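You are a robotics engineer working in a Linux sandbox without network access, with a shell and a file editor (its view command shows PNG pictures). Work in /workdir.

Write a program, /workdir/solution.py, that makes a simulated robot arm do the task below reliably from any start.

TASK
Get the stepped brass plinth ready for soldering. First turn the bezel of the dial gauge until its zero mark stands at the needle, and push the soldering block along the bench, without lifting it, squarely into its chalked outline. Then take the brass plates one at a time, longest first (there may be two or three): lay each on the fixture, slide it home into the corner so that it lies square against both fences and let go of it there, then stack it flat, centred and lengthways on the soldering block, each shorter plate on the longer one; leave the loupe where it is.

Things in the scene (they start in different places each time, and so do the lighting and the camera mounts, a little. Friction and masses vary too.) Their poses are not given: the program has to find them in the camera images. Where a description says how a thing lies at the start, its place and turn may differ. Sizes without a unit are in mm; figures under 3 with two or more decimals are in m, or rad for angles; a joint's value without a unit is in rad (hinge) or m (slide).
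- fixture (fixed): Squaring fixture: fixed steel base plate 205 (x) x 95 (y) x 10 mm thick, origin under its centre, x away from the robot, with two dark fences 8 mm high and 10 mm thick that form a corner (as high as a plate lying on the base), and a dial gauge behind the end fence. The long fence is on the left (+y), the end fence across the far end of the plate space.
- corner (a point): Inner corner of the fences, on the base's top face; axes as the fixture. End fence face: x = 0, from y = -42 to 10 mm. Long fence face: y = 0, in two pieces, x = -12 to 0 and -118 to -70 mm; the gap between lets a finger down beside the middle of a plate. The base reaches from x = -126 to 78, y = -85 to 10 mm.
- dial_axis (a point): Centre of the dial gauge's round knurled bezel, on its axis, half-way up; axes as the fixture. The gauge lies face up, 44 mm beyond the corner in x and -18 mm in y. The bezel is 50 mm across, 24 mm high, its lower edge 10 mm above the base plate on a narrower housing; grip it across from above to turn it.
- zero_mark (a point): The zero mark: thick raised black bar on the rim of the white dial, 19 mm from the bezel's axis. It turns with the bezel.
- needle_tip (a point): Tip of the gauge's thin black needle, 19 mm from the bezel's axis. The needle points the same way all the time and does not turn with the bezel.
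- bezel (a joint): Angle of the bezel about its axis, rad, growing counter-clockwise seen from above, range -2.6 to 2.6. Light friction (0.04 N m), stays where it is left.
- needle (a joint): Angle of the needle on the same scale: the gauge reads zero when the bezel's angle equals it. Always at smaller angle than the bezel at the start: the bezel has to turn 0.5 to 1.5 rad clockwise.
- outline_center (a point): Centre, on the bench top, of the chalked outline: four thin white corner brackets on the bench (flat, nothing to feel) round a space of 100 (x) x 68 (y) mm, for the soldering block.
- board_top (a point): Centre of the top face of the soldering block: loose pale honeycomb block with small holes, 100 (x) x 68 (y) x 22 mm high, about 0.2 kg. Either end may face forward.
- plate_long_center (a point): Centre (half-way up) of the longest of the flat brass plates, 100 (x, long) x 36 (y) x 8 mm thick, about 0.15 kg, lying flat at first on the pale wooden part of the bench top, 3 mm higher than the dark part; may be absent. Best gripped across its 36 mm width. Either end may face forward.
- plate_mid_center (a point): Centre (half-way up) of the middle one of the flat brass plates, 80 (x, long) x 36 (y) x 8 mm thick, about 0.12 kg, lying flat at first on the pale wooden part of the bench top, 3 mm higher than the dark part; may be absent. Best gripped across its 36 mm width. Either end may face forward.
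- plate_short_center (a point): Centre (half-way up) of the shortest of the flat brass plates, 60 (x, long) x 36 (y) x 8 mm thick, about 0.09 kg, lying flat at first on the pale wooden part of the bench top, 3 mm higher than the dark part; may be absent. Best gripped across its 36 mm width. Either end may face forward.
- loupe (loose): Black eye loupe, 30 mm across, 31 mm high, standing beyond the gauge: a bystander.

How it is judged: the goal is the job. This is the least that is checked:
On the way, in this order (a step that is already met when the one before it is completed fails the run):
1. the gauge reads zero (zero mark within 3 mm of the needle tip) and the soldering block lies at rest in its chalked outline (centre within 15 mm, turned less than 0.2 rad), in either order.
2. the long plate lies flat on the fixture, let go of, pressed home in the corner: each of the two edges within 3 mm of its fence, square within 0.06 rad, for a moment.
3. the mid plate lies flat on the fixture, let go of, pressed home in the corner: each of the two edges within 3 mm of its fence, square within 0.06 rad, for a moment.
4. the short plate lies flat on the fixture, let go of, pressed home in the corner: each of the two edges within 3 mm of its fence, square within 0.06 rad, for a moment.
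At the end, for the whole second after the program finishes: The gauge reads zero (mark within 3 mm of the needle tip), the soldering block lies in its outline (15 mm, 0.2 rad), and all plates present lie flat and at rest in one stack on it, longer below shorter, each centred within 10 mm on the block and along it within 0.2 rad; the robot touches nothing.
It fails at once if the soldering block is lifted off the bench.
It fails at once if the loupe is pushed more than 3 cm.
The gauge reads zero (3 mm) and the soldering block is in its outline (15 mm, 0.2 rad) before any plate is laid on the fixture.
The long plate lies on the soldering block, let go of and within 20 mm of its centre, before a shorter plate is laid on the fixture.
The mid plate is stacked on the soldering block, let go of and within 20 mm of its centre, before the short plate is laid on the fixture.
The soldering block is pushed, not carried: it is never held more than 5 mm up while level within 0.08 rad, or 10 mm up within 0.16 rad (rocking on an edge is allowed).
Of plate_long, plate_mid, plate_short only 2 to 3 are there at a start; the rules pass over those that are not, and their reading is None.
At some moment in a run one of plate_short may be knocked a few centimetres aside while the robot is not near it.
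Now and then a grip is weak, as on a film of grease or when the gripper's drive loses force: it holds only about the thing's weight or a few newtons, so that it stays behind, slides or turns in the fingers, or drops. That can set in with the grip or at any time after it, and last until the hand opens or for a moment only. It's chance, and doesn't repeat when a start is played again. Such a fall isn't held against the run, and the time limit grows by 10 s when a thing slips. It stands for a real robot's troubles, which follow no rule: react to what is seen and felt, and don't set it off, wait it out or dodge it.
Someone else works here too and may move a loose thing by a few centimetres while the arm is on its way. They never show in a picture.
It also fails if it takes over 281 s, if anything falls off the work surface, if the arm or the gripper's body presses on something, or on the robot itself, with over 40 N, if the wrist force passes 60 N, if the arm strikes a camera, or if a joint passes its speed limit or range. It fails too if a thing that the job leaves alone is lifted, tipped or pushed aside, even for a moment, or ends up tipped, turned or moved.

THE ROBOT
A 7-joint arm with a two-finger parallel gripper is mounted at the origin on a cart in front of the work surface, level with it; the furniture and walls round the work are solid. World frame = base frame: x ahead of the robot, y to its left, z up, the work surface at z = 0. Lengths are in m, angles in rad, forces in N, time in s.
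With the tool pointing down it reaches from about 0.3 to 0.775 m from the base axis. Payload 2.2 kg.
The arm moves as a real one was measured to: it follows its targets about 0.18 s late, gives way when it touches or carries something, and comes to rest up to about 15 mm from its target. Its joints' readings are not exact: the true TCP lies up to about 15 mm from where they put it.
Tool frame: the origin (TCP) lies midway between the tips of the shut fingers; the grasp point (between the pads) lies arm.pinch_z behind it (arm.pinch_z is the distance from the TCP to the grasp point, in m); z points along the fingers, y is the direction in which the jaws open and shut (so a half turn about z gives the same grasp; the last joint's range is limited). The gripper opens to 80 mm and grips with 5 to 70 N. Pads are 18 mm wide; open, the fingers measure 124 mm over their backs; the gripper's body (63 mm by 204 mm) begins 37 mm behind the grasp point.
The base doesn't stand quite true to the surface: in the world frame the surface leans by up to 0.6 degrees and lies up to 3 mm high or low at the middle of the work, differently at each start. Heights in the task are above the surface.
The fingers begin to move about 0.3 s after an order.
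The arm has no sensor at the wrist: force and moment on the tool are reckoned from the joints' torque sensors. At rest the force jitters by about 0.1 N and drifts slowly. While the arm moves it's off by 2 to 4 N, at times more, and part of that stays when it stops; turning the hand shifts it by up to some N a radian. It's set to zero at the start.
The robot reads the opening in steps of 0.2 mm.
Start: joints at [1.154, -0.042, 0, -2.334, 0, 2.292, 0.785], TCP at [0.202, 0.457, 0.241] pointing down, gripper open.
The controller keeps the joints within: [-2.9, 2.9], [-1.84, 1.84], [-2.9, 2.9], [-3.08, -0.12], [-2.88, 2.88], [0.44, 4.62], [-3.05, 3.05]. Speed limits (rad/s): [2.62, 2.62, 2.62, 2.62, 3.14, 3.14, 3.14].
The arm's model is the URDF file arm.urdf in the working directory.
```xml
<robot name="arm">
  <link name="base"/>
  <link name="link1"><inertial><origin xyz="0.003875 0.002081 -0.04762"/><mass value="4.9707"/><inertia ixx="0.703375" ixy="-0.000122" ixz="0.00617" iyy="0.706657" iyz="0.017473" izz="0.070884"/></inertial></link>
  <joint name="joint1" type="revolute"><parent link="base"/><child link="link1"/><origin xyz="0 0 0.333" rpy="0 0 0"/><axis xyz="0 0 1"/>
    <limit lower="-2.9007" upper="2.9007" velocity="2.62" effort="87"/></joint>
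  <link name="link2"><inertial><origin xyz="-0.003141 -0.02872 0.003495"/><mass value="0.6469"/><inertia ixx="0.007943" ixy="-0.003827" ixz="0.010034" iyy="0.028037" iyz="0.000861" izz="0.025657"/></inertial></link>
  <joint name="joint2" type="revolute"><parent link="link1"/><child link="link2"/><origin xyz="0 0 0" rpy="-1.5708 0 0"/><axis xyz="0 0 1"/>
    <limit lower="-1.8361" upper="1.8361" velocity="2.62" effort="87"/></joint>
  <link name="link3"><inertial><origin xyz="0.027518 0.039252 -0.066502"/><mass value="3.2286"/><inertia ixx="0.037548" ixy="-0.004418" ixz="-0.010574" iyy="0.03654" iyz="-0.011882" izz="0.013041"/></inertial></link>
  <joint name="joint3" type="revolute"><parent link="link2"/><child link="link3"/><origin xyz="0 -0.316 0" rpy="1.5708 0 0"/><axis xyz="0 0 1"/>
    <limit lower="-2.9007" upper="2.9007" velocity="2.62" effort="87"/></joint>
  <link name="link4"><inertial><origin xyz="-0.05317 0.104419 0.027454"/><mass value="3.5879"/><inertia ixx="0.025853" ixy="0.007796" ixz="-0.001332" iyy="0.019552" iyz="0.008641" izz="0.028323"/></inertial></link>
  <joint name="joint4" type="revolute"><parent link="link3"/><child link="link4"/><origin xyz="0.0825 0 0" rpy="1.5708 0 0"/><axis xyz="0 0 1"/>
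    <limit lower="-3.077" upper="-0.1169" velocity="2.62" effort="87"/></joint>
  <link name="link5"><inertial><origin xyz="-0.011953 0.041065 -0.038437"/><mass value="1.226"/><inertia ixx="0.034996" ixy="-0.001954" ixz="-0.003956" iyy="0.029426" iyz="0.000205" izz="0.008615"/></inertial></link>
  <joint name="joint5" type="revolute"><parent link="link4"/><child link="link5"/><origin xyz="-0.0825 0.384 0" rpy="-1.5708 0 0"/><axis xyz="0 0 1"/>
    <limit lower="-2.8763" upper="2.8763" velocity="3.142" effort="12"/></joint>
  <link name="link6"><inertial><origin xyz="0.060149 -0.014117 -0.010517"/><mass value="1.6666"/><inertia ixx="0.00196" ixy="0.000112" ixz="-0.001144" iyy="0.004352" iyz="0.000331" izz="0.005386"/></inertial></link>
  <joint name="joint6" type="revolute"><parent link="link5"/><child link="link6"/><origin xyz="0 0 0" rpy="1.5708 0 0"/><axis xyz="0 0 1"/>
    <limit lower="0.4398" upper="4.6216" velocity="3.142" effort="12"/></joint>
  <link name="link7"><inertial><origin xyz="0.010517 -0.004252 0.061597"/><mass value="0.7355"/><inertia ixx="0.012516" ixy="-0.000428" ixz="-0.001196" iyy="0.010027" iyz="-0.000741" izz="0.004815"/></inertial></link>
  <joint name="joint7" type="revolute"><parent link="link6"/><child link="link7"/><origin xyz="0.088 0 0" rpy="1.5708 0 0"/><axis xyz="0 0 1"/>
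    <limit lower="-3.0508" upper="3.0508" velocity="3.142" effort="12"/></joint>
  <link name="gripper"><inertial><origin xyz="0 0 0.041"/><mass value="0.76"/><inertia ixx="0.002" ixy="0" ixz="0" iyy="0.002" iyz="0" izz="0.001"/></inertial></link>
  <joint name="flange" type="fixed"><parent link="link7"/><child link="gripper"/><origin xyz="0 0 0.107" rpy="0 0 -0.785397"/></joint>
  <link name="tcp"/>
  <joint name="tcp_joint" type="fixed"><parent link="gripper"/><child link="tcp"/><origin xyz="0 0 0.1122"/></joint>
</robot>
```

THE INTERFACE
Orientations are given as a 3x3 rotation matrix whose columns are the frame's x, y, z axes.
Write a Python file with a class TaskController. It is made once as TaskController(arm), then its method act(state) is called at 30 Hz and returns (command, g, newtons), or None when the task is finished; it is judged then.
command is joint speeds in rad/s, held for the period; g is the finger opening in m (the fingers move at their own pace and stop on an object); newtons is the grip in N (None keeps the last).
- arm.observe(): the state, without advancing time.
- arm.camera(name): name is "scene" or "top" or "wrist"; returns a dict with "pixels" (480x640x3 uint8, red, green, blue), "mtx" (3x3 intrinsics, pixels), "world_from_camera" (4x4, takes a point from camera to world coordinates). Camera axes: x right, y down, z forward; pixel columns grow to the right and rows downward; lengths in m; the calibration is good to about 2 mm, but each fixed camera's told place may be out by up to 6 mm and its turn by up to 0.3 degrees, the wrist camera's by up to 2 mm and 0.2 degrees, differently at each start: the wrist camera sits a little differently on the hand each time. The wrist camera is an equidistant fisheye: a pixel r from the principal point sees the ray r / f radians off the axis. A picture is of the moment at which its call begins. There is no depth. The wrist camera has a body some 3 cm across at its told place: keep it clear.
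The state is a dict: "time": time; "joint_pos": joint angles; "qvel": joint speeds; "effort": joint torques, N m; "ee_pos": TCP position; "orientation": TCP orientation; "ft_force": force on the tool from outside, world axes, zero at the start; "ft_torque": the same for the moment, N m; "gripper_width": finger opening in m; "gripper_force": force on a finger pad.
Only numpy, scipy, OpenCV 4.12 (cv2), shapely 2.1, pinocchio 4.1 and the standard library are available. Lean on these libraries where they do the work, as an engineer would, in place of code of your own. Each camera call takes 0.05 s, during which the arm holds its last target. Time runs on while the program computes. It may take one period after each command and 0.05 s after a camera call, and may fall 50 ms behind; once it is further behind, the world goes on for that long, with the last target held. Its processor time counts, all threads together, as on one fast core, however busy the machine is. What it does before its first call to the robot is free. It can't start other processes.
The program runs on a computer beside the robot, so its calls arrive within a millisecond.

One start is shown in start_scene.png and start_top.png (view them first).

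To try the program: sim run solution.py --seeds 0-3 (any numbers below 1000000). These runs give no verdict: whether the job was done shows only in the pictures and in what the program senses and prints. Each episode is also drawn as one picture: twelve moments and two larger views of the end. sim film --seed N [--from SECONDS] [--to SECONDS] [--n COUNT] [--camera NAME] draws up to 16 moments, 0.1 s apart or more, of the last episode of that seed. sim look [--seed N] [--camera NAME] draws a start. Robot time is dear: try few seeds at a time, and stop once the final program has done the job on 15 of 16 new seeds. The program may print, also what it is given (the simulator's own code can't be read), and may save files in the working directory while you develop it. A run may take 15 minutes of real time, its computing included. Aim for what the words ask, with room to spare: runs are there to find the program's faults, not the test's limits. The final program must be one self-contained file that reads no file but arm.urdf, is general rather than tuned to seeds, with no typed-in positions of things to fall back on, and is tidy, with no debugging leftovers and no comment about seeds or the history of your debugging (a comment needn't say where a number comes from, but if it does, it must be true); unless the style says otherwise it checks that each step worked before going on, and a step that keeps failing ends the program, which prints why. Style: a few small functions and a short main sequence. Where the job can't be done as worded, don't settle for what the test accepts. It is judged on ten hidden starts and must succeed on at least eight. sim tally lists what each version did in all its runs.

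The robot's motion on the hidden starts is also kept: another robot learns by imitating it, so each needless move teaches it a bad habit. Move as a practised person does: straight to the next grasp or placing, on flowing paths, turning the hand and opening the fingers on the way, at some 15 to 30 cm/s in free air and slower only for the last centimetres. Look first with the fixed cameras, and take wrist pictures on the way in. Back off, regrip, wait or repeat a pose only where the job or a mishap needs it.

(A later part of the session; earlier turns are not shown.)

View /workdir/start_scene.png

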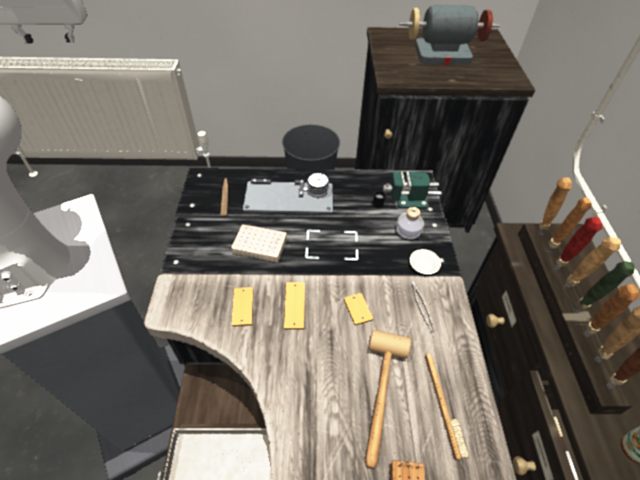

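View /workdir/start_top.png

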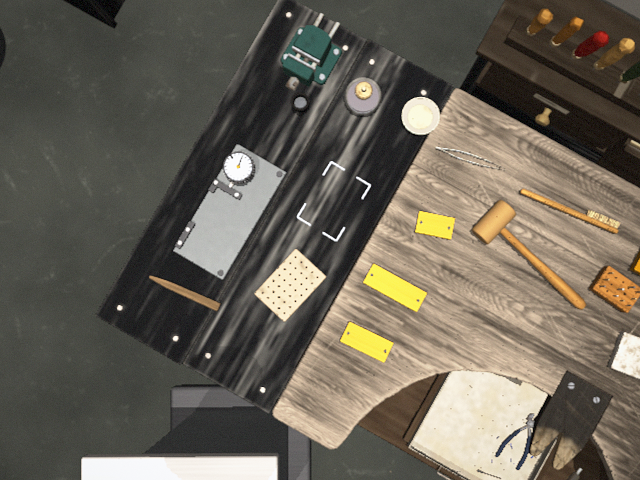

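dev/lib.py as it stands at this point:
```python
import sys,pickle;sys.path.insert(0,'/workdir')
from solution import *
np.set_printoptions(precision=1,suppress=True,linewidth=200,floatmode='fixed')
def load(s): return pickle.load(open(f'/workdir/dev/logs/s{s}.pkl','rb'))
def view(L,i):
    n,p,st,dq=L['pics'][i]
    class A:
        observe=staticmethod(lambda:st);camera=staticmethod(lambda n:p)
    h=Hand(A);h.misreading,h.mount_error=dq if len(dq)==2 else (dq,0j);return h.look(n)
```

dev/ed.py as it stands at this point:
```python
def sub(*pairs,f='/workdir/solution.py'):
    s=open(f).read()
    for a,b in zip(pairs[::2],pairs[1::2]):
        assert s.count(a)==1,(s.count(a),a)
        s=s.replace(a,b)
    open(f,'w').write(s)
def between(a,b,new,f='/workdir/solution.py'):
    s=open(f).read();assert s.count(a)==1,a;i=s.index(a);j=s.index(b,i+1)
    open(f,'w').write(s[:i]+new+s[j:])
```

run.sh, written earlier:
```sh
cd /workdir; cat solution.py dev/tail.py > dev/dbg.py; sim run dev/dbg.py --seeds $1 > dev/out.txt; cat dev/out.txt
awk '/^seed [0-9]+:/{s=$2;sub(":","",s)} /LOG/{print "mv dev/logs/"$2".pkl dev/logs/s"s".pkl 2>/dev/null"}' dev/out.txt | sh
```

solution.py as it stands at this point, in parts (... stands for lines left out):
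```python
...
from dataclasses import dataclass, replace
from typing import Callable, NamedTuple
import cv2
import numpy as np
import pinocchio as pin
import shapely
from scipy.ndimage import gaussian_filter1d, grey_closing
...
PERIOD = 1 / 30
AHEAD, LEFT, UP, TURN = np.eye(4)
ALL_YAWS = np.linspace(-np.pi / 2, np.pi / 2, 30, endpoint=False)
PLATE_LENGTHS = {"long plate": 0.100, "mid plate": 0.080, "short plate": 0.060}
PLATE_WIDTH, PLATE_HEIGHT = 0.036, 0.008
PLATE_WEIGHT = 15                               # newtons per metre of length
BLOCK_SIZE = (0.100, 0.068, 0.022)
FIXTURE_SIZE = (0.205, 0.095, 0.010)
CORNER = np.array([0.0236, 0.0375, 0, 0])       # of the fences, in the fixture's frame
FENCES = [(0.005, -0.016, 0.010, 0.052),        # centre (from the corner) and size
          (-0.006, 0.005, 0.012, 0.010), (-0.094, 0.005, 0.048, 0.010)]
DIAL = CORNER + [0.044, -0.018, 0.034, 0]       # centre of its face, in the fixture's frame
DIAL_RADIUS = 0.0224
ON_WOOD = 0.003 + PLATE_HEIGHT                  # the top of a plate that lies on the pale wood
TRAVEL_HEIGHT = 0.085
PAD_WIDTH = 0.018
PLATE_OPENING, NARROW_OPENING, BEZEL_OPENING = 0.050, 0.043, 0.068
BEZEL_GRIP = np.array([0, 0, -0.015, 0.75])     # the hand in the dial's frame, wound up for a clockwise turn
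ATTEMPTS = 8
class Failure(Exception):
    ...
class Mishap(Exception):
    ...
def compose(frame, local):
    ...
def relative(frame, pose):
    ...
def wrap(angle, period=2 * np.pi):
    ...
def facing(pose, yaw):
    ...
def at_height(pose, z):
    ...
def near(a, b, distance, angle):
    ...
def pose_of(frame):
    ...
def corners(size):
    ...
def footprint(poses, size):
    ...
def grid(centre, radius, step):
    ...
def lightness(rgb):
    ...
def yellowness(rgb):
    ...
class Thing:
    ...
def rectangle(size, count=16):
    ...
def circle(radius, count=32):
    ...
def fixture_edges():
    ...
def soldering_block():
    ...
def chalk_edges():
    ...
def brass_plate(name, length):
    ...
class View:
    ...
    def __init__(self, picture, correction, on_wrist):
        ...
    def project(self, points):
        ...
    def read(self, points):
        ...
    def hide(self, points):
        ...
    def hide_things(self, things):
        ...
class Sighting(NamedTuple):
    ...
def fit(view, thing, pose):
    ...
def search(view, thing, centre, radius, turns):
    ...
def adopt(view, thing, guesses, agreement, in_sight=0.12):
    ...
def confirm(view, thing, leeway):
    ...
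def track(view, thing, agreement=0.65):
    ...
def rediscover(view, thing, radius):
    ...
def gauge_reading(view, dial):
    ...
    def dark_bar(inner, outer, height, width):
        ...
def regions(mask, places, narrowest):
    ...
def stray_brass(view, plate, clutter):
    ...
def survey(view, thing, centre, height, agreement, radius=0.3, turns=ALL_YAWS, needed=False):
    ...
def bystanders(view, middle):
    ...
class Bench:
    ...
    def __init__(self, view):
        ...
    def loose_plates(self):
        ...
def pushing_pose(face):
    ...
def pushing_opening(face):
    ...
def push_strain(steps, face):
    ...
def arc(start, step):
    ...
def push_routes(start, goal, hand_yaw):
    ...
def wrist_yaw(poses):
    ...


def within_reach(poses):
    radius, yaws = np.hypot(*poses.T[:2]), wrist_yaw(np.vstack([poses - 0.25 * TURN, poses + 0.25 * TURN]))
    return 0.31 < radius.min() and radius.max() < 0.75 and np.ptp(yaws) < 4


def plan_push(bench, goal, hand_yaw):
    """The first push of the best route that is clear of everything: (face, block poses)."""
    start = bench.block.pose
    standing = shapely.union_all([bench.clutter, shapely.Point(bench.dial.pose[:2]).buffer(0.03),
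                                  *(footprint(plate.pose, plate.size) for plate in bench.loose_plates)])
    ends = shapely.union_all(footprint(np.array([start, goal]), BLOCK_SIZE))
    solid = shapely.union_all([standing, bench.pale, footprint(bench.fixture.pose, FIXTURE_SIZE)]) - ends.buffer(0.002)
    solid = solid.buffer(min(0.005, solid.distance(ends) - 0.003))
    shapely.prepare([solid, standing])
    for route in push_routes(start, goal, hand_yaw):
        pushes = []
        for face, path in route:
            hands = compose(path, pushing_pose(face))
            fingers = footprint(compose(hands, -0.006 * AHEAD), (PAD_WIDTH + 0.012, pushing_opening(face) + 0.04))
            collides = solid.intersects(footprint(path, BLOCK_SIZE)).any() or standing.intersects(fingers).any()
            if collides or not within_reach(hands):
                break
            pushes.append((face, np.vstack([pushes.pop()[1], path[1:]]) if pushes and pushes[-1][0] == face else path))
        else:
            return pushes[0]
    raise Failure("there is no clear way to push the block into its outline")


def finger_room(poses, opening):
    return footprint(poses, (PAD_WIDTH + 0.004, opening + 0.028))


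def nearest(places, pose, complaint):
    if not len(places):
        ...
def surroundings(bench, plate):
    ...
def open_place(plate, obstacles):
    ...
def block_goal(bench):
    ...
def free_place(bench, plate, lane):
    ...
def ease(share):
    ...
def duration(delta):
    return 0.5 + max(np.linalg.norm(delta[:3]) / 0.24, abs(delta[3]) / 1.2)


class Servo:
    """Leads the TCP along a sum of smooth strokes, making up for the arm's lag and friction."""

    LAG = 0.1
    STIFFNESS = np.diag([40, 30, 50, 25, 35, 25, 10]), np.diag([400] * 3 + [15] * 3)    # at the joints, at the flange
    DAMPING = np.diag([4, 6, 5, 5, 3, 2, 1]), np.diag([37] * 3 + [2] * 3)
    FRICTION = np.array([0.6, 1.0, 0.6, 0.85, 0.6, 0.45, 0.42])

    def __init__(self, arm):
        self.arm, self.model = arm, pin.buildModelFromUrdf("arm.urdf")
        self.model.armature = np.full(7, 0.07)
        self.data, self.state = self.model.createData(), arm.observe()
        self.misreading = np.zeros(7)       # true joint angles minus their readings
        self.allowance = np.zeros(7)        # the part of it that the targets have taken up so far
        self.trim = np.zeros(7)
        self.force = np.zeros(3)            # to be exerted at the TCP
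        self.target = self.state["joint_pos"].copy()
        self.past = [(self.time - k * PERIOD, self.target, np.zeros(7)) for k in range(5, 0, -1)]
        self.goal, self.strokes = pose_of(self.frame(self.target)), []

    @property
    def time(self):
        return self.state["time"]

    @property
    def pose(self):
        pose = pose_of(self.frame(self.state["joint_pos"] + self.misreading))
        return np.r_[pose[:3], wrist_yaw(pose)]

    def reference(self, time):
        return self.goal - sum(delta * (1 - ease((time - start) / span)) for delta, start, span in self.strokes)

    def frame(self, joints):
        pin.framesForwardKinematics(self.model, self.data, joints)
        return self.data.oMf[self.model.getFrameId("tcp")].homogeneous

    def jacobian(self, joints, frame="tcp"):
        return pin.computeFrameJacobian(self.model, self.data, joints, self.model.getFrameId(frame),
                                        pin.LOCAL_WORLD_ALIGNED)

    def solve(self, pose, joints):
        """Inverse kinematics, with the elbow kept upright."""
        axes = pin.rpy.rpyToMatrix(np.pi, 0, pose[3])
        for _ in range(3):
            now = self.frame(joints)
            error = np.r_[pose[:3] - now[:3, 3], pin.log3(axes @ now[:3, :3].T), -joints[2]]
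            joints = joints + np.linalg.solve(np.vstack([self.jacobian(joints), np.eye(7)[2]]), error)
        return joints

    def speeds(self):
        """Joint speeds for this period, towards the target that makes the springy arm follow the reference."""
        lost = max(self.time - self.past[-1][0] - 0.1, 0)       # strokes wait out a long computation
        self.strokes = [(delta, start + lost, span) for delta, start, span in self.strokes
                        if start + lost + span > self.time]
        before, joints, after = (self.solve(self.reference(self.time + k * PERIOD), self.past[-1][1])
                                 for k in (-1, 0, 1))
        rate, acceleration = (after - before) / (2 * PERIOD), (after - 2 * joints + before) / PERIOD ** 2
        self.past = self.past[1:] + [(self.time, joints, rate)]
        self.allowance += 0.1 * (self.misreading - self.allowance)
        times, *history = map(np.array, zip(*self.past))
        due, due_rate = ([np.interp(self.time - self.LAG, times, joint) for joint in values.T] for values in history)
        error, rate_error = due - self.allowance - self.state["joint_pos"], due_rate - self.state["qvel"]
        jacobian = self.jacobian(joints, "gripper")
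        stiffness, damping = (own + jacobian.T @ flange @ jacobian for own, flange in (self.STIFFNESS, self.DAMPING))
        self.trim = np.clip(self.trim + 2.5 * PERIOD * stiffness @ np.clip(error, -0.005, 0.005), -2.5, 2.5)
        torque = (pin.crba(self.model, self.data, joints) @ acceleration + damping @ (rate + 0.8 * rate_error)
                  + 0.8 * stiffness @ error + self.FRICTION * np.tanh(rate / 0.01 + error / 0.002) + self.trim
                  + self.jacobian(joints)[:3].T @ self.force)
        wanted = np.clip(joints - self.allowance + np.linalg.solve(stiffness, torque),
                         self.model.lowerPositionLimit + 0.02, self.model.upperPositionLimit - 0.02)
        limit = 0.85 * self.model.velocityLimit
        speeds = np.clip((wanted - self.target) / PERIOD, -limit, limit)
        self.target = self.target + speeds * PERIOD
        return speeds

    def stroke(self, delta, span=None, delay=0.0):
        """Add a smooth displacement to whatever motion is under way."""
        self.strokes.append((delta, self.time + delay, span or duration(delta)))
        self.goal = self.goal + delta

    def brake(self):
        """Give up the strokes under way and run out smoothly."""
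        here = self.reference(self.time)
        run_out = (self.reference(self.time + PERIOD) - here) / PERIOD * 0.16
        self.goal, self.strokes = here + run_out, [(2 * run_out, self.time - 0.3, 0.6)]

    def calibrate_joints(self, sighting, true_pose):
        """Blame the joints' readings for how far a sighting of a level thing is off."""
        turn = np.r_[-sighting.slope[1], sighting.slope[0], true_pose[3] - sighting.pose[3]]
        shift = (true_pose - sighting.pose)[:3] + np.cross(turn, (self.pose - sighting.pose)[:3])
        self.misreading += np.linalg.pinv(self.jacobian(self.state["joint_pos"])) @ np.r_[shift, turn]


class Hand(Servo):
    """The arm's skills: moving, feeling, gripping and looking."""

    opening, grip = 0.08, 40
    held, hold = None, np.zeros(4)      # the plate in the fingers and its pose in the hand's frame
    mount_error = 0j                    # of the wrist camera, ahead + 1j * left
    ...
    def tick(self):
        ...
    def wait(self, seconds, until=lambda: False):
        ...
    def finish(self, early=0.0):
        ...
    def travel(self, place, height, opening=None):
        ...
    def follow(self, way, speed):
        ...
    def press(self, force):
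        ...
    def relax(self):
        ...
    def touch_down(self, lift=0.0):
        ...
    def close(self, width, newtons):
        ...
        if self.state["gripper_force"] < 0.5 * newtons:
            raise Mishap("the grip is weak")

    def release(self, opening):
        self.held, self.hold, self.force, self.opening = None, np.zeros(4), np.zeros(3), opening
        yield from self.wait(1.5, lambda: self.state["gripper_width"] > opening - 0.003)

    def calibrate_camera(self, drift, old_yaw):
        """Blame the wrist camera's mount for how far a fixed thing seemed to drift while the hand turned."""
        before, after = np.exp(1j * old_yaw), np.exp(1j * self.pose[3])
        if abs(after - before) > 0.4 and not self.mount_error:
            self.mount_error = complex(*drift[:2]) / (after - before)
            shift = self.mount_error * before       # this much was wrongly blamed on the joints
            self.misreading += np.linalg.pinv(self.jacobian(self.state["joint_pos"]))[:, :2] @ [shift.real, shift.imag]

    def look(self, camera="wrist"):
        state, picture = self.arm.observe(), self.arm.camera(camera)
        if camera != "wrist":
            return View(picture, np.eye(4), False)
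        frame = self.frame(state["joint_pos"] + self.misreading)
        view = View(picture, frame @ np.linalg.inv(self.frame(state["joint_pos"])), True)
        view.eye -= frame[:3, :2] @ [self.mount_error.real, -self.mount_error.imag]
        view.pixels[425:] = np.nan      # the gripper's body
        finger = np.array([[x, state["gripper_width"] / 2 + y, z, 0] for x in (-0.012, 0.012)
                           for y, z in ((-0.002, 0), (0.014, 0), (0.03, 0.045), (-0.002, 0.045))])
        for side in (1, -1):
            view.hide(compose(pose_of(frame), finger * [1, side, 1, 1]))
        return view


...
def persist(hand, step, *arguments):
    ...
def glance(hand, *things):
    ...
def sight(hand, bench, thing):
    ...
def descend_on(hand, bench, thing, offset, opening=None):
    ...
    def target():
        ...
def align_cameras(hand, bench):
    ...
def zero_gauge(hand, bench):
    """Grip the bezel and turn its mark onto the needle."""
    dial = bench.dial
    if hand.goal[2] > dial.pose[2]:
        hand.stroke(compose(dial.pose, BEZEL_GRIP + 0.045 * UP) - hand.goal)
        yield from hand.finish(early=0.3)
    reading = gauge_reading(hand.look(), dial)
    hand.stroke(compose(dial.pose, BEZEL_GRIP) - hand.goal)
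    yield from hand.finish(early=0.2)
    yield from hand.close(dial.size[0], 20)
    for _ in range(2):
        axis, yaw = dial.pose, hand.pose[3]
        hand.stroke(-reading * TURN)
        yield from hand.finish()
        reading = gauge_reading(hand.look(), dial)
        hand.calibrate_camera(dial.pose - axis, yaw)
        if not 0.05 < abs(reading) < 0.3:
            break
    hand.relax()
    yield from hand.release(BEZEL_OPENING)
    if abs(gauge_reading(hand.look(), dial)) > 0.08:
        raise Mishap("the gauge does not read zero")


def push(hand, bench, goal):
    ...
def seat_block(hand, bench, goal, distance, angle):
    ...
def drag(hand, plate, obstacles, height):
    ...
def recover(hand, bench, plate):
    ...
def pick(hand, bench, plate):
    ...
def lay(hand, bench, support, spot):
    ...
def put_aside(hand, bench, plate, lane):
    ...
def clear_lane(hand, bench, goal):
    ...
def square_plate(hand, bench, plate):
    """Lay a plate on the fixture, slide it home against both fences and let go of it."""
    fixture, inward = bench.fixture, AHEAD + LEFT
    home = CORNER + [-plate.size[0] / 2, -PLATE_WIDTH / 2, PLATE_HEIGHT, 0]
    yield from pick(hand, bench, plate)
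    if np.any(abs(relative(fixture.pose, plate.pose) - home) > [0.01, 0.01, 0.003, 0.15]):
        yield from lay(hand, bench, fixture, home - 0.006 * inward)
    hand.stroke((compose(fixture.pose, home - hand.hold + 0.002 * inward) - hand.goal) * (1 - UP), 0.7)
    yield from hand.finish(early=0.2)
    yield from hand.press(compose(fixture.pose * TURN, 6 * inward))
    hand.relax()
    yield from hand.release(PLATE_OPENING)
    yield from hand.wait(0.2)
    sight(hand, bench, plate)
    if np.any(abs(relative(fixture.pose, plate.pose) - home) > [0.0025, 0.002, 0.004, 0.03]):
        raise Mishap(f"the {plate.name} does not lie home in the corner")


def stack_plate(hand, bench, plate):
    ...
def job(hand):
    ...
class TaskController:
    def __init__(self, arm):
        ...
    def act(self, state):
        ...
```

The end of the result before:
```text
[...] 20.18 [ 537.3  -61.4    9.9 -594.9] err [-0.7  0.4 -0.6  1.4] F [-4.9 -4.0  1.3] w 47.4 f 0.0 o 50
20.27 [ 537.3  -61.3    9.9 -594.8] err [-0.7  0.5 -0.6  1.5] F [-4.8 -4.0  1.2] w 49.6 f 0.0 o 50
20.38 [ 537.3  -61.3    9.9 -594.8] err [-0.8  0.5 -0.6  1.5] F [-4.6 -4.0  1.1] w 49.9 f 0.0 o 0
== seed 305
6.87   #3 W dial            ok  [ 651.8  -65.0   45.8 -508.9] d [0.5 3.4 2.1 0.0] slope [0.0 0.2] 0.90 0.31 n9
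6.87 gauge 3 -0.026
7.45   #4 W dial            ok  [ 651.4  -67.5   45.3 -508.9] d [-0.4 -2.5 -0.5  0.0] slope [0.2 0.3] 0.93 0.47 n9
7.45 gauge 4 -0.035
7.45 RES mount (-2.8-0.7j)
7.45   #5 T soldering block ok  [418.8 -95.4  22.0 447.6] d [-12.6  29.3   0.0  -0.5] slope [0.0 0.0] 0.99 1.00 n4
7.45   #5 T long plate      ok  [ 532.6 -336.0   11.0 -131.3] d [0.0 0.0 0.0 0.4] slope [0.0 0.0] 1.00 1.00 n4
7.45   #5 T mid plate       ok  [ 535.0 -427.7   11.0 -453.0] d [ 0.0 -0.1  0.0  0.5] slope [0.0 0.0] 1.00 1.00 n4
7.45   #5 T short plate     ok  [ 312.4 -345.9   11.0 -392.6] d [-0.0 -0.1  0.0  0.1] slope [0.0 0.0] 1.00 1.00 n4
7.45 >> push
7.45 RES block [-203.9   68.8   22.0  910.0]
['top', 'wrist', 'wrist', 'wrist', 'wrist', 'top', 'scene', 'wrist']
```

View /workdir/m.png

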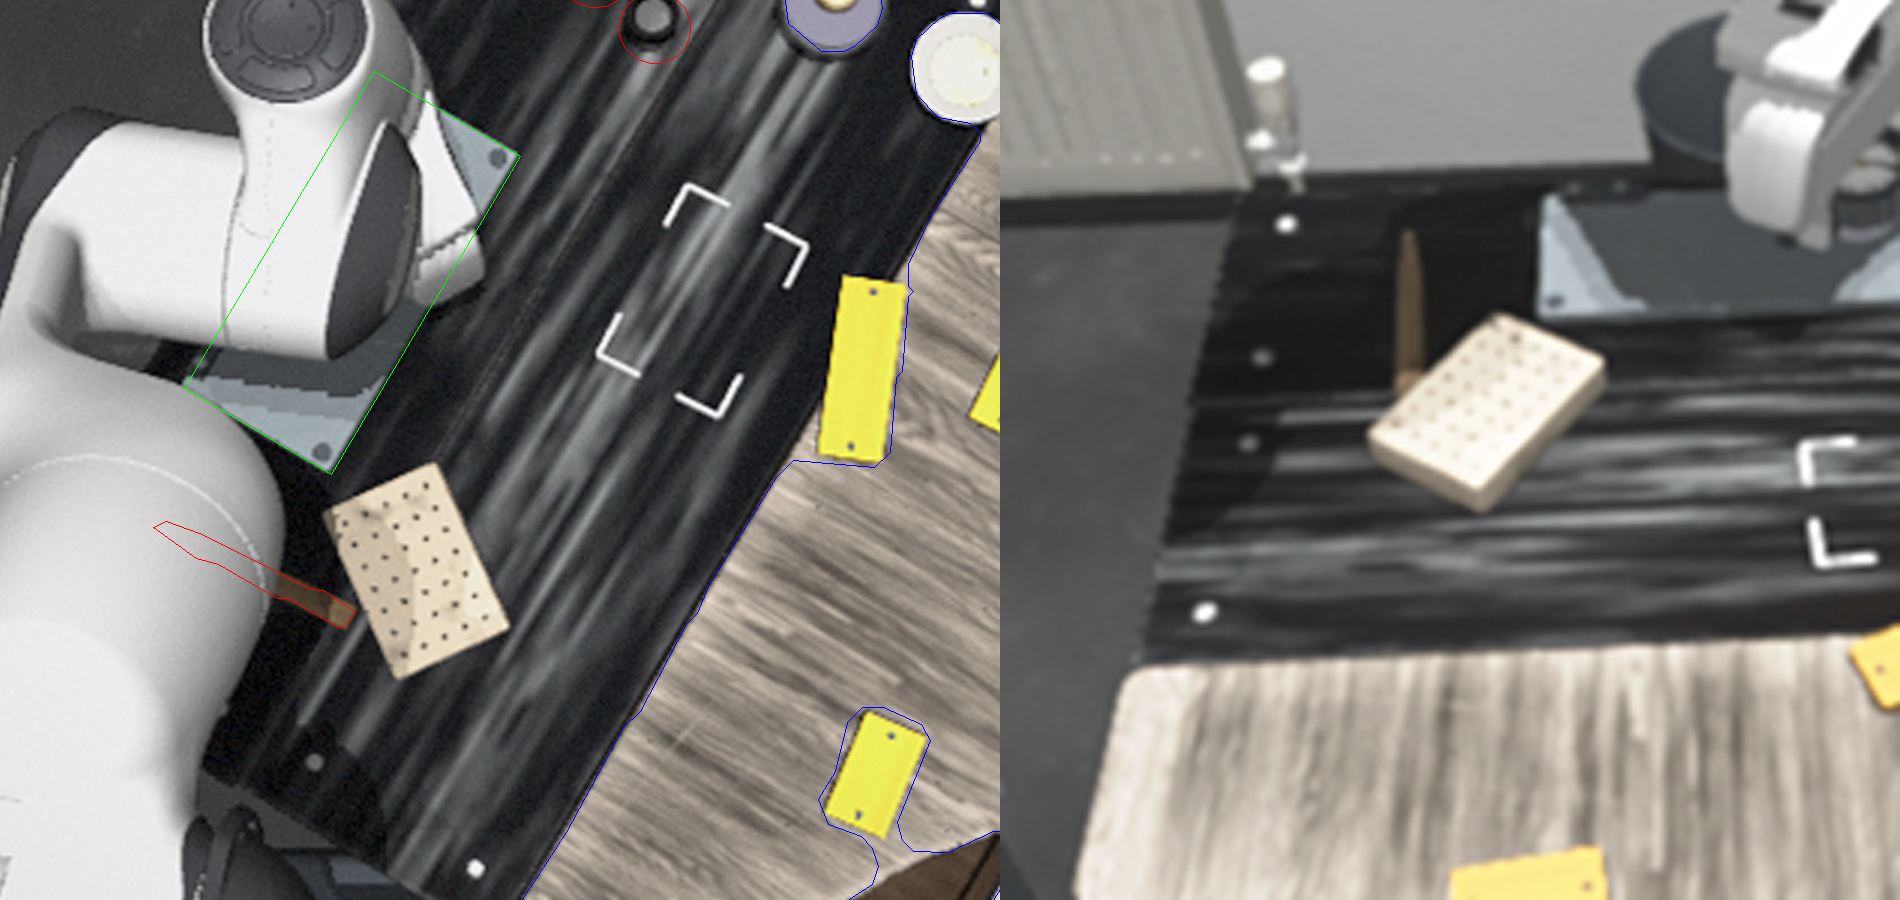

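```bash
cd /workdir; cat > dev/th.py <<'E'
from lib import *
for s in (303,25,40,8,12,20,21,52,70,71,72,73,74,201,204):
    L=load(s);ev=L['ev'];o=''
    def zero(i):
        n,p,st,dq=L['pics'][i];L2=dict(pics={i:(n,p,st,(dq[0],0j))});v=view(L2,i)
        class A: observe=staticmethod(lambda:st)
        h=Hand(A);h.misreading=dq[0];return v,h.pose
    m=L['pics'][-1][3][1]*1e3
    for e in ev:
        if e[1]=='see' and e[4]=='dial' and e[5] and L['pics'][e[2]][2]['gripper_force']>5:
            v,hp=zero(e[2]);d=Thing('dial',(.05,.05,.024),circle(DIAL_RADIUS),pose=e[6][0]);confirm(v,d,.004);o+=' dial %s'%(relative(hp,d.pose)[:3]*1e3);break
    for e in ev:
        if e[1]=='see' and 'plate' in e[4] and e[3]=='W' and e[5] and L['pics'][e[2]][2]['gripper_force']>5:
            v,hp=zero(e[2]);d=replace(brass_plate(e[4],PLATE_LENGTHS[e[4]]),pose=e[6][0]);confirm(v,d,.003);o+=' plate y %.1f'%(relative(hp,d.pose)[1]*1e3);break
    print(s,'mount %.1f %.1f'%(m.real,m.imag),o)
    for k,e in enumerate(ev):
        if e[1]=='see' and e[4]=='fixture' and e[5]:F=e[6][0]
        if e[1]=='see' and 'plate' in e[4]:P=e
        if e[1]=='RES home' and abs(e[2][:2]).max()<5:
            v=view(L,P[2]);p=replace(brass_plate(P[4],PLATE_LENGTHS[P[4]]),pose=P[6][0]);v.hide_things([p])
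            f=Thing('f',FIXTURE_SIZE,fixture_edges(),pose=F);r=adopt(v,f,grid(F,.0025,.0025).reshape(-1,4),0)
            print('     two pictures',e[2],'one',(relative(f.pose,p.pose)-CORNER-[-p.size[0]/2,-.018,.008,0])*1e3,'%.2f %.2f'%r[2:])
E
python3 dev/th.py
```

```bash
cd /workdir; cat > dev/tp.py <<'E'
from lib import *
import time,copy
from multiprocessing import Pool
L,P=pickle.load(open('/workdir/dev/p1.pkl','rb'));F=pickle.load(open('/workdir/dev/F.pkl','rb'))
def one(s):
    rng=np.random.default_rng(s);out=[]
    if s>100:v=view(load(s),0)
    else:
        im=cv2.imread(f'/workdir/dev/top/{s}.png');K=P['top'][0]['mtx'].copy();K[0,0]*=F[s]
        v=View(dict(P['top'][0],pixels=im[...,::-1].copy(),mtx=K),np.eye(4),False)
    b0=Bench(v);g=block_goal(b0)
    solid=shapely.union_all([b0.clutter.buffer(-.001),footprint(b0.fixture.pose,FIXTURE_SIZE),*(footprint(p.pose,p.size) for p in b0.plates)])
    for k in range(12):
        b=copy.deepcopy(b0);a=rng.uniform(0,6.28);b.block.pose=b.block.pose+rng.uniform(.016,.035)*np.array([np.cos(a),np.sin(a),0,0])
        if s==305 and k==0:b.block.pose=np.array([.4188,-.0954,.022,.4476])
        fp=footprint(b.block.pose,BLOCK_SIZE)
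        if solid.intersects(fp):continue
        seat=footprint(g,BLOCK_SIZE);lane=(seat|fp).convex_hull;n=0;st=b.block.pose.copy();t0=time.process_time()
        try:
            for p in b.plates:
                if lane.distance(footprint(p.pose,p.size))<.003 or seat.intersects(finger_room(p.pose,.05)):p.pose=free_place(b,p,lane)
            y=-.7
            while not near(b.block.pose,g,.006,.08) and n<8:
                f,path=plan_push(b,g,y);y=wrist_yaw(compose(path,pushing_pose(f))[-1]);b.block.pose=path[-1];n+=1
        except Failure as e:
            print(s,k,'FAIL after',n,st*1e3,'pale %.0f clutter %.0f fix %.0f'%tuple(1e3*fp.distance(x) for x in (b.pale,b.clutter,footprint(b.fixture.pose,FIXTURE_SIZE))),str(e)[:25],flush=True);n=9
        out.append(n)
    return out
if __name__=='__main__':
    r=sum(Pool(4).map(one,[s for s in range(1,71) if s!=3]+[305]),[]);print(len(r),'pushes histogram',np.bincount(r))
E
OMP_NUM_THREADS=1 python3 dev/tp.py
```

```text
303 mount -1.4 -4.5  dial [-3.0 -0.6 12.5] plate y -1.0
     two pictures [-3.1 -0.2 -0.7  3.0] one [-3.1 -0.1 -0.1 -1.9] 1.00 0.34
     two pictures [-2.8 -0.2 -0.9  3.6] one [-2.7  0.1 -0.2 -3.0] 1.00 0.35
     two pictures [-2.3 -0.2 -0.9  0.6] one [-2.2  0.0 -0.3 -5.0] 1.00 0.35
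     two pictures [-2.9  0.1 -0.8  0.5] one [-2.8 -0.1 -0.5 -3.5] 0.82 0.39
     two pictures [-2.3  0.0 -0.8  1.0] one [-2.2 -0.1 -0.6 -2.4] 0.82 0.40
     two pictures [-2.6  0.2 -0.0 -5.3] one [-2.4 -0.1 -0.5 -5.0] 0.84 0.43
     two pictures [ -1.7   0.5   0.0 -15.2] one [ -1.6  -0.1  -0.5 -11.3] 0.81 0.43
25 mount -2.8 1.0  dial [-0.9  1.7 16.7] plate y 1.6
     two pictures [-0.7 -0.3  0.9 -2.6] one [-0.7 -0.1 -0.2 -4.9] 1.00 0.37
     two pictures [-0.5 -0.2  0.7 -3.9] one [-0.5 -0.3 -0.9 -1.8] 0.80 0.41
40 mount -2.2 0.2  dial [-0.9  1.5 15.9] plate y 1.3
     two pictures [-0.4 -0.7  2.3 -0.9] one [-0.7 -0.3 -0.2 -1.0] 0.94 0.36
     two pictures [ 0.0 -1.0  2.0 -2.1] one [-0.3 -0.6 -0.8  0.6] 0.83 0.42
8 mount -3.1 -1.5  dial [-2.0  1.1 15.5] plate y 0.9
     two pictures [-0.7 -0.2 -0.8 -3.9] one [-0.7 -0.2 -0.8 -4.0] 0.81 0.36
     two pictures [-1.6 -0.0 -1.3 -4.2] one [-0.6 -0.2 -1.6 -2.8] 0.78 0.40
     two pictures [-0.3 -0.3 -1.5 -0.5] one [-0.4 -0.3 -1.5 -0.3] 0.82 0.45
12 mount -2.2 -0.1  dial [-0.6  0.4 16.1] plate y 0.3
     two pictures [-0.9 -0.1 -1.0 -1.5] one [-0.9 -0.1 -1.0 -1.7] 0.97 0.36
     two pictures [-0.7 -0.2 -1.6 -0.2] one [-0.7 -0.2 -1.6  0.2] 0.82 0.39
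     two pictures [-0.2 -0.2 -1.3 -4.0] one [-0.2 -0.2 -1.3 -4.2] 0.89 0.46
20 mount -0.5 0.1  dial [-0.5 -0.3 16.8] plate y -0.1
     two pictures [ 0.1 -0.4 -0.3 -0.8] one [-0.9 -0.1 -0.2 -2.5] 1.00 0.35
     two pictures [ 0.0 -0.4 -0.3 -3.9] one [-0.6 -0.2 -0.7 -2.6] 0.82 0.39
     two pictures [  0.1  -0.3   0.6 -10.7] one [-0.5  0.0 -0.1 -9.3] 0.89 0.47
21 mount -1.2 -0.9  dial [-1.8  0.3 15.3] plate y 0.1
     two pictures [-1.2 -0.0 -0.1 -3.2] one [-1.2  0.0 -0.1 -3.2] 1.00 0.35
     two pictures [-0.8 -0.2 -0.9 -1.7] one [-0.8 -0.2 -0.9 -1.7] 0.82 0.39
     two pictures [-0.4 -0.1 -0.8 -1.6] one [-0.5 -0.2 -0.8 -1.0] 0.82 0.44
52 mount -2.8 -1.1  dial [-2.3  1.4 13.9] plate y 1.3
     two pictures [-0.4 -0.0 -1.1 -5.5] one [-0.5  0.0 -1.1 -6.0] 0.82 0.40
     two pictures [-0.3 -0.2 -0.7 -3.8] one [-0.3 -0.2 -0.7 -4.0] 0.82 0.45
70 mount -4.6 1.3  dial [ 0.1  2.1 16.0] plate y 2.0
     two pictures [-0.8 -0.4 -0.2 -7.7] one [-0.9 -2.0 -1.3 -7.2] 0.76 0.37
     two pictures [-0.7 -0.1 -0.0 -6.9] one [-0.7 -1.6 -1.5 -5.1] 0.83 0.41
     two pictures [-0.3  0.6  0.6 -3.9] one [-0.3 -1.0 -1.3  0.9] 0.87 0.46
71 mount -2.7 1.1  dial [ 0.5  0.5 16.7] plate y 0.3
     two pictures [ 0.5  0.5 -0.2 -1.9] one [-0.9  0.3 -0.6 -5.2] 0.97 0.36
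     two pictures [ 0.5  0.3 -0.1 -3.9] one [-0.6  0.0 -0.9 -5.4] 0.80 0.41
     two pictures [ 0.8  0.3 -0.1 -4.2] one [-0.4 -0.1 -1.1 -2.6] 0.87 0.46
72 mount -1.6 -1.3  dial [-1.1  0.1 15.6] plate y -0.1
     two pictures [-1.1 -0.1 -1.2 -0.5] one [-0.7 -0.2 -0.7 -1.7] 0.83 0.36
     two pictures [-1.1  0.1 -0.8 -1.5] one [-0.6 -0.3 -0.9  0.6] 0.82 0.39
73 mount -2.2 0.2  dial [-0.7  0.7 15.4] plate y 0.6
     two pictures [-0.4  0.6 -0.4 -2.6] one [-0.7  0.3 -0.2 -8.5] 1.00 0.37
74 mount -0.4 -1.4  dial [-2.2  0.1 14.9] plate y -0.1
     two pictures [-0.1 -0.9  0.6 -2.1] one [-1.2  0.1 -0.2 -5.2] 1.00 0.37
     two pictures [ 0.3 -0.8  1.5 -5.2] one [-0.7 -0.2 -0.4 -1.9] 0.84 0.44
201 mount -4.3 0.3  dial [-0.2  1.0 16.0] plate y 0.8
     two pictures [-0.7  0.9 -0.2 -3.8] one [-1.0 -0.1 -0.7 -8.7] 0.97 0.36
     two pictures [-0.2  1.3  0.5 -5.0] one [-0.5 -0.1 -1.2 -2.2] 0.85 0.48
204 mount -2.4 -0.4  dial [-1.0  0.7 15.5] plate y 0.7
     two pictures [-1.5  0.2 -0.6 -1.1] one [-1.0 -0.0 -0.4 -1.3] 1.00 0.36
     two pictures [-1.1  0.1 -0.2 -2.6] one [-0.5 -0.3 -0.6  0.9] 0.80 0.46
```

```text
21 6 FAIL after 0 [ 444.2 -145.3   22.0 1149.2] pale 71 clutter 43 fix 38 there is no clear way to 
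38 4 FAIL after 0 [ 395.7 -141.6   22.0 -577.4] pale 85 clutter 17 fix 37 there is no clear way to 
38 7 FAIL after 0 [ 398.1 -135.8   22.0 -577.4] pale 91 clutter 14 fix 31 there is no clear way to 
38 8 FAIL after 0 [ 400.3 -136.7   22.0 -577.4] pale 92 clutter 16 fix 31 there is no clear way to 
31 7 FAIL after 0 [ 410.7 -139.0   22.0 -723.1] pale 64 clutter 29 fix 36 there is no clear way to 
31 8 FAIL after 0 [ 422.0 -126.0   22.0 -723.1] pale 81 clutter 26 fix 19 there is no clear way to 
52 4 FAIL after 0 [  423.9  -105.4    22.0 -1485.2] pale 88 clutter 10 fix 31 there is no clear way to 
41 4 FAIL after 0 [ 394.7 -135.8   22.0 -593.2] pale 83 clutter 24 fix 44 there is no clear way to 
41 6 FAIL after 0 [ 396.8 -138.8   22.0 -593.2] pale 81 clutter 27 fix 46 there is no clear way to 
56 5 FAIL after 0 [ 405.2 -119.0   22.0  -59.2] pale 76 clutter 26 fix 3 there is no clear way to 
56 9 FAIL after 0 [371.8 -95.3  22.0 -59.2] pale 80 clutter 4 fix 38 there is no clear way to 
56 10 FAIL after 0 [ 365.9 -100.8   22.0  -59.2] pale 72 clutter 10 fix 44 there is no clear way to 
305 0 FAIL after 0 [418.8 -95.4  22.0 447.6] pale 81 clutter 8 fix 19 there is no clear way to 
305 6 FAIL after 0 [ 429.5 -108.6   22.0  448.1] pale 76 clutter 24 fix 16 there is no clear way to 
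305 8 FAIL after 0 [ 407.9 -108.5   22.0  448.1] pale 64 clutter 15 fix 34 there is no clear way to 
305 10 FAIL after 0 [ 418.2 -105.1   22.0  448.1] pale 74 clutter 16 fix 23 there is no clear way to 
824 pushes histogram [  1 570 233   4   0   0   0   0   0  16]
```

```bash
cd /workdir; cat > dev/tmount.py <<'E'
from lib import *
for s in (303,25,40,8,12,20,21,52,70,71,72,74,201,204):
    L=load(s);ev=L['ev'];m=L['pics'][-1][3][1]
    def hand(i):
        n,p,st,dq=L['pics'][i]
        class A: observe=staticmethod(lambda:st)
        h=Hand(A);h.misreading=dq[0];return h.pose
    cur=None;A=B=None;n=0;lat=None
    for e in ev:
        if e[1]=='>>':cur=e[2]
        if e[1]=='see' and e[3]=='W' and e[5]:
            if 'plate' in e[4] and lat is None and L['pics'][e[2]][2]['gripper_force']>5:lat=relative(hand(e[2]),e[6][0])[1]+m.imag
            if e[4]=='soldering block':
                if cur=='push':A=e
                elif n<2:B=e;n+=1
    a,b=(np.exp(1j*hand(e[2])[3]) for e in (A,B));d=complex(*(B[6][0]-A[6][0])[:2])+m*(b-a)
    print(s,'turn %.2f'%np.angle(b/a),'gap now %.1f lateral only %.1f none %.1f'%tuple(1e3*abs(d-k*(b-a)) for k in (m,1j*lat,0)),'implied',np.round(1e3*d/(b-a),1) if abs(b-a)>.7 else '','est',np.round(1e3*m,1),'lat %.1f'%(lat*1e3))
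E
python3 dev/tmount.py
```

```text
303 turn -0.00 gap now 2.2 lateral only 2.2 none 2.2 implied  est (-1.4-4.5j) lat -1.0
25 turn 0.00 gap now 0.9 lateral only 0.9 none 0.9 implied  est (-2.8+1j) lat 1.5
40 turn 1.58 gap now 3.8 lateral only 4.0 none 5.3 implied (-2.3+2.9j) est (-2.2+0.2j) lat 1.3
8 turn 1.57 gap now 4.0 lateral only 2.6 none 3.0 implied (-1.8+1.1j) est (-3.1-1.5j) lat 1.0
12 turn 1.57 gap now 1.9 lateral only 1.3 none 1.3 implied (-0.9+0.3j) est (-2.2-0.1j) lat 0.4
20 turn -0.00 gap now 1.3 lateral only 1.3 none 1.3 implied  est (-0.5+0.1j) lat -0.1
21 turn 0.00 gap now 0.7 lateral only 0.7 none 0.7 implied  est (-1.2-0.9j) lat 0.0
52 turn -0.00 gap now 2.4 lateral only 2.4 none 2.4 implied  est (-2.8-1.1j) lat 1.2
70 turn 1.57 gap now 3.7 lateral only 2.9 none 3.5 implied (-2+1.5j) est (-4.6+1.3j) lat 2.1
71 turn -0.00 gap now 1.1 lateral only 1.1 none 1.1 implied  est (-2.7+1.1j) lat 0.3
72 turn 0.00 gap now 1.4 lateral only 1.4 none 1.4 implied  est (-1.6-1.3j) lat -0.2
74 turn 1.57 gap now 4.4 lateral only 2.7 none 2.5 implied (-0.7+1.7j) est (-0.4-1.4j) lat -0.1
201 turn 1.57 gap now 2.5 lateral only 3.6 none 3.6 implied (-2.5+0.5j) est (-4.3+0.3j) lat 0.8
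204 turn -0.00 gap now 1.8 lateral only 1.8 none 1.8 implied  est (-2.4-0.4j) lat 0.7
```

```bash
cd /workdir/dev; python3 - <<'E'
from ed import *
between('    def calibrate_camera','    def look','''    def calibrate_camera(self, gripped, old_yaw):
        """Blame the wrist camera's mount for how far to one side it sees a thing that is gripped."""
        aside = relative(self.pose, gripped) * LEFT
        self.mount_error += aside[1]
        shift = compose(old_yaw * TURN, aside)      # this much was wrongly blamed on the joints
        self.misreading += np.linalg.pinv(self.jacobian(self.state["joint_pos"]))[:, :3] @ shift[:3]

''')
between('    def press','    def relax','''    def press(self, first, second):
        """Lean with one force and then with another, so that friction at one contact cannot keep the other open."""
        for force in np.vstack([np.linspace(0, first, 6), [first] * 4, np.linspace(first, second, 5), [second] * 4]):
            self.force[:2] = force[:2]
            yield from self.tick()
        self.force[:] = 0

''')
between('def plan_push','def finger_room','''def clear_pushes(route, bars_block, bars_fingers):
    """A route's arcs joined into pushes, as (face, block poses); none if anything is in the way."""
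    pushes = []
    for face, path in route:
        hands = compose(path, pushing_pose(face))
        fingers = footprint(compose(hands, -0.006 * AHEAD), (PAD_WIDTH + 0.012, pushing_opening(face) + 0.04))
        collides = bars_block.intersects(footprint(path, BLOCK_SIZE)).any() or bars_fingers.intersects(fingers).any()
        if collides or not within_reach(hands):
            return []
        pushes.append((face, np.vstack([pushes.pop()[1], path[1:]]) if pushes and pushes[-1][0] == face else path))
    return pushes


def plan_push(bench, goal, hand_yaw):
    """The first push of the best clear route. If need be the fingertips pass over thin tools, which lie low."""
    start = bench.block.pose
    standing = shapely.union_all([bench.clutter, shapely.Point(bench.dial.pose[:2]).buffer(0.03),
                                  *(footprint(plate.pose, plate.size) for plate in bench.loose_plates)])
    ends = shapely.union_all(footprint(np.array([start, goal]), BLOCK_SIZE))
    solid = shapely.union_all([standing, bench.pale, footprint(bench.fixture.pose, FIXTURE_SIZE)]) - ends.buffer(0.002)
    solid = solid.buffer(min(0.005, solid.distance(ends) - 0.003))
    for tall in (standing, standing.buffer(-0.009).buffer(0.009, join_style="mitre")):
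        shapely.prepare([solid, tall])
        for route in push_routes(start, goal, hand_yaw):
            if pushes := clear_pushes(route, solid, tall):
                return pushes[0]
    raise Failure("there is no clear way to push the block into its outline")


''')
sub('    mount_error = 0j                    # of the wrist camera, ahead + 1j * left','    mount_error = 0.0                   # how far to the left of its true place the wrist camera is told to be',
'view.eye -= frame[:3, :2] @ [self.mount_error.real, -self.mount_error.imag]','view.eye += frame[:3, 1] * self.mount_error',
'        axis, yaw = dial.pose, hand.pose[3]\n','        yaw = hand.pose[3]\n',
'hand.calibrate_camera(dial.pose - axis, yaw)','hand.calibrate_camera(dial.pose, yaw)',
'hand.press(compose(fixture.pose * TURN, 6 * inward))','hand.press(*compose(fixture.pose * TURN, np.array([8 * AHEAD, 6 * LEFT])))')
E
cd ..; sed -i 's/(dq,0j);/(dq,0j);h.mount_error=h.mount_error.imag if isinstance(h.mount_error,complex) else h.mount_error;/' dev/lib.py; awk 'length>120' solution.py; OMP_NUM_THREADS=1 python3 dev/tp.py; sh dev/run.sh 303,305; python3 dev/show.py 303,305 res; python3 dev/show.py 303 t 18.6 20.5 3;  python3 dev/show.py 305 t 9 13 5
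```

```text
824 pushes histogram [  1 582 236   5]
seed 303: ran (49.08 s, 0.83 s of it while the program computed)
  peaks (forces smoothed over 0.04 s; joint_speed as a share of its limit): {'wrist_N': 12.51, 'joint_speed': 0.55}
  printed:
    22.5 s: lost sight of the soldering block
    LOG 1bba04a0
    LOG 1bba04a0
seed 305: ran (52.11 s, 1.01 s of it while the program computed)
  peaks (forces smoothed over 0.04 s; joint_speed as a share of its limit): {'wrist_N': 12.92, 'joint_speed': 0.61}; upsets: ['solder_board was moved 32 mm at 2.7 s', 'plate_short knocked at 15.7 s']
  printed:
    LOG c7fb2f7a
seed 303 drawn, picture: /workdir/pics/film_55_303.png
seed 305 drawn, picture: /workdir/pics/film_55_305.png
2 run
== seed 303
4.33 gauge 2 0.62
6.38 gauge 3 0.009
6.97 gauge 4 0.017
8.73   #6 W soldering block ok  [ 439.3 -192.8   21.4 -492.3] d [ 0.3 -3.0 -0.6  0.8] slope [-0.4 -0.2] 0.75 0.88 n2
12.07 RES block [-0.5 -0.6 19.9  0.1]
20.50 RES home [-0.9 -0.3 -2.0  0.4]
22.48   #15 W soldering block NO  [ 561.6 -247.6   22.9 -573.4] d [-0.4 -1.3  3.0  2.7] slope [ 0.6 -0.1] 0.61 0.42 n9
22.48   #15 W soldering block NO  [ 561.7 -247.6   23.0 -573.1] d [-0.3 -1.3  3.1  3.1] slope [ 0.7 -0.1] 0.60 0.42 n2
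22.48   #15 W soldering block NO  [ 561.6 -247.6   22.9 -573.7] d [-0.4 -1.3  3.0  2.4] slope [ 0.6 -0.1] 0.60 0.42 n4
22.48 !! lost sight of the soldering block
22.48 RES stack [ 0.4 -1.3  3.0  2.4] 0.60 0.42
24.57 RES stack [-0.7 -0.3  7.6 -2.4] 1.00 0.23
32.83 RES home [-0.8  0.1 -0.8 -0.5]
34.82   #25 W soldering block ok  [ 561.1 -247.3   22.6 -569.0] d [ 1.0 -1.5  2.3  0.1] slope [0.6 0.1] 0.69 0.38 n9
36.02 RES stack [-1.5 -1.2 16.5  4.2] 1.00 0.20
43.85 RES home [-0.6  0.4 -0.3 -3.7]
45.80   #34 W soldering block ok  [ 561.7 -247.7   23.7 -573.5] d [ 1.3 -1.8  3.2  2.6] slope [0.3 0.1] 0.66 0.42 n9
46.93 RES stack [-2.0 -1.0 24.6 -5.6] 1.00 0.20
== seed 305
4.29 gauge 2 1.274
6.91 gauge 3 -0.017
7.49 gauge 4 -0.017
14.28 RES block [-0.0  1.2 21.3  2.7]
23.11 RES home [-1.3  0.8 -0.7  2.2]
26.76 RES stack [-0.7 -0.3  8.0 -0.4] 1.00 0.24
34.96 RES home [-1.2  0.9 -0.1 -1.0]
38.27 RES stack [-2.4 -0.2 17.2  8.2] 1.00 0.20
46.71 RES home [-0.9  1.1  0.3 -6.2]
49.96 RES stack [-2.9  0.1 24.6 -4.8] 1.00 0.26
18.67 [ 530.5  -61.4   10.6 -596.1] err [-0.1  0.0  0.1 -0.0] F [-3.7 -3.6  1.1] w 35.5 f 40.0 o 0
18.77 [ 530.5  -61.4   10.1 -596.2] err [-0.0  0.0  1.4 -0.1] F [-6.7 -4.4  5.7] w 35.5 f 40.0 o 0
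18.87 [ 530.5  -61.4   10.1 -596.2] err [-0.1 -0.0  1.3 -0.1] F [-6.4 -4.4  5.2] w 35.5 f 40.0 o 0
18.97 [ 531.0  -61.4   10.2 -596.1] err [-0.4 -0.4  0.4  0.0] F [-4.3 -3.2  0.2] w 35.5 f 40.0 o 0
19.07 [ 533.7  -61.0   10.2 -594.9] err [ 0.1 -0.1 -0.4  1.2] F [-4.3 -3.7  1.0] w 35.5 f 40.0 o 0
19.17 [ 536.4  -60.4   10.4 -593.7] err [-0.2 -0.2 -0.1  2.4] F [-4.9 -3.0  0.5] w 35.5 f 40.0 o 0
19.27 [ 538.3  -59.6   10.2 -593.1] err [-0.9 -0.4 -0.4  3.1] F [-10.8 -10.4  14.9] w 35.5 f 40.0 o 0
19.37 [ 538.5  -59.6   10.4 -593.5] err [-2.1 -1.6 -0.2  2.6] F [-10.9  -7.1   2.1] w 35.5 f 40.0 o 0
19.47 [ 538.6  -59.8   10.5 -593.8] err [-2.3 -2.0 -0.1  2.3] F [-15.6  -7.6   2.4] w 35.5 f 40.0 o 0
19.57 [ 538.6  -59.8   10.5 -593.9] err [-2.2 -2.0 -0.1  2.2] F [-16.0  -7.7   2.7] w 35.5 f 40.0 o 0
19.67 [ 538.6  -59.7   10.5 -594.0] err [-2.3 -2.0 -0.1  2.1] F [-16.1  -8.0   3.4] w 35.5 f 40.0 o 0
19.77 [ 538.6  -59.4   10.4 -593.8] err [-2.5 -1.8 -0.1  2.3] F [-12.0 -13.6   4.7] w 35.5 f 40.0 o 0
19.87 [ 538.6  -59.4   10.4 -593.9] err [-2.5 -1.7 -0.2  2.2] F [-11.5 -13.9   4.8] w 35.5 f 40.0 o 50
19.97 [ 538.4  -59.6   10.2 -594.2] err [-2.6 -2.0 -0.3  1.9] F [-10.7  -8.8   6.5] w 35.5 f 40.0 o 50
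20.07 [ 538.2  -59.5   10.2 -594.2] err [-1.8 -1.4 -0.3  1.9] F [-6.1 -6.3  4.4] w 35.5 f 40.0 o 50
20.17 [ 538.2  -59.5   10.1 -594.2] err [-0.2 -0.3 -0.3  1.9] F [-4.9 -4.5  1.3] w 36.7 f 0.0 o 50
20.27 [ 538.3  -59.5   10.1 -594.7] err [-0.1 -0.2 -0.3  1.4] F [-5.3 -4.4  0.9] w 44.7 f 0.0 o 50
20.37 [ 538.3  -59.5   10.1 -594.8] err [-0.2 -0.2 -0.3  1.3] F [-5.2 -4.1  1.1] w 49.3 f 0.0 o 50
20.47 [ 538.3  -59.5   10.1 -594.8] err [-0.2 -0.2 -0.3  1.3] F [-5.1 -4.1  1.2] w 49.9 f 0.0 o 50
9.14 [  488.3   -54.8    85.3 -1091.4] err [ 0.2  0.5  0.3 -0.1] F [-1.2 -0.7  0.4] w 73.9 f 0.0 o 74
9.31 [  443.8   -52.1    85.3 -1106.7] err [-0.1  0.0  0.3  0.1] F [-1.7 -1.3  0.5] w 73.9 f 0.0 o 74
9.47 [  412.9   -50.4    85.3 -1117.3] err [-0.3 -0.5  0.3  0.3] F [-1.7 -1.3  1.2] w 73.9 f 0.0 o 74
9.69 [  396.6   -49.1    85.2 -1121.6] err [-0.8 -0.7  0.4  1.5] F [-2.0 -0.5  0.9] w 73.9 f 0.0 o 74
9.86 [  395.7   -48.9    77.1 -1121.5] err [-0.5 -1.0  1.2 -1.4] F [-1.3  0.0  2.1] w 73.9 f 0.0 o 74
10.07 [  395.8   -49.0    44.6 -1121.2] err [ 0.1 -1.2  1.4 -4.8] F [-1.4 -0.9  0.0] w 73.9 f 0.0 o 74
10.24 [  397.1   -48.6    21.8 -1119.9] err [ 0.5 -0.1  2.3 -3.7] F [-1.5 -1.2  0.9] w 73.9 f 0.0 o 74
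10.41 [  396.1   -48.0    11.1 -1118.7] err [-0.3 -0.9 -0.4 -2.7] F [-1.8 -1.0  0.9] w 73.9 f 0.0 o 74
10.57 [  397.2   -48.1    11.3 -1118.7] err [ 0.3  0.0 -0.1 -2.7] F [-1.9 -0.6  1.4] w 73.9 f 0.0 o 74
10.74 [  397.2   -48.1    11.3 -1117.6] err [-0.2  0.0 -0.1 -1.6] F [-1.6 -0.9  1.0] w 73.9 f 0.0 o 74
10.91 [  398.3   -49.1    11.8 -1116.3] err [-0.9  0.6  0.3 -0.3] F [-2.6 -0.4  1.2] w 73.9 f 0.0 o 74
11.07 [  400.2   -53.5    12.0 -1115.3] err [-0.4  0.3  0.5  0.2] F [-2.5 -1.4  1.3] w 73.9 f 0.0 o 74
11.24 [  403.2   -57.6    11.7 -1108.4] err [-2.4 -0.7  0.2  0.2] F [-3.5 -0.8  1.8] w 73.9 f 0.8 o 74
11.41 [  410.6   -64.9    11.6 -1095.5] err [-2.9 -0.8  0.2 -0.2] F [-4.2 -1.5  1.6] w 73.9 f 1.2 o 74
11.57 [  420.6   -75.1    11.6 -1079.6] err [-1.7 -0.9  0.1 -0.2] F [-2.9 -1.5  1.0] w 73.9 f 1.1 o 74
11.74 [  432.8   -86.1    11.6 -1059.7] err [-1.9 -0.8  0.1 -0.3] F [-4.5 -2.6  1.4] w 73.9 f 1.2 o 74
11.91 [  447.5   -99.1    11.5 -1036.9] err [-2.2 -0.9  0.1 -1.6] F [-4.7 -1.4  2.9] w 73.9 f 1.3 o 74
12.07 [  463.9  -112.9    11.5 -1011.4] err [-1.1 -0.5 -0.0 -0.5] F [-4.3 -1.2  3.1] w 73.9 f 1.3 o 74
12.24 [ 481.5 -126.8   11.4 -984.4] err [-1.1 -0.5 -0.0 -0.6] F [-4.9 -1.3  2.6] w 73.9 f 1.2 o 74
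12.41 [ 499.9 -140.6   11.4 -958.2] err [-1.9 -0.8 -0.0 -2.9] F [-3.6 -1.1  2.3] w 73.9 f 1.0 o 74
12.57 [  519.2  -150.5    11.4 -1026.3] err [-0.5 -0.5 -0.0 -1.3] F [-3.6 -1.7  1.8] w 73.9 f 0.9 o 74
12.74 [  538.0  -156.4    11.4 -1221.3] err [-0.1 -0.3 -0.1  8.8] F [-4.2 -2.4  1.5] w 73.9 f 1.1 o 74
12.91 [  554.1  -164.2    11.4 -1412.1] err [-1.2 -0.4 -0.1 16.5] F [-5.0 -2.9  2.4] w 73.9 f 0.9 o 74
```

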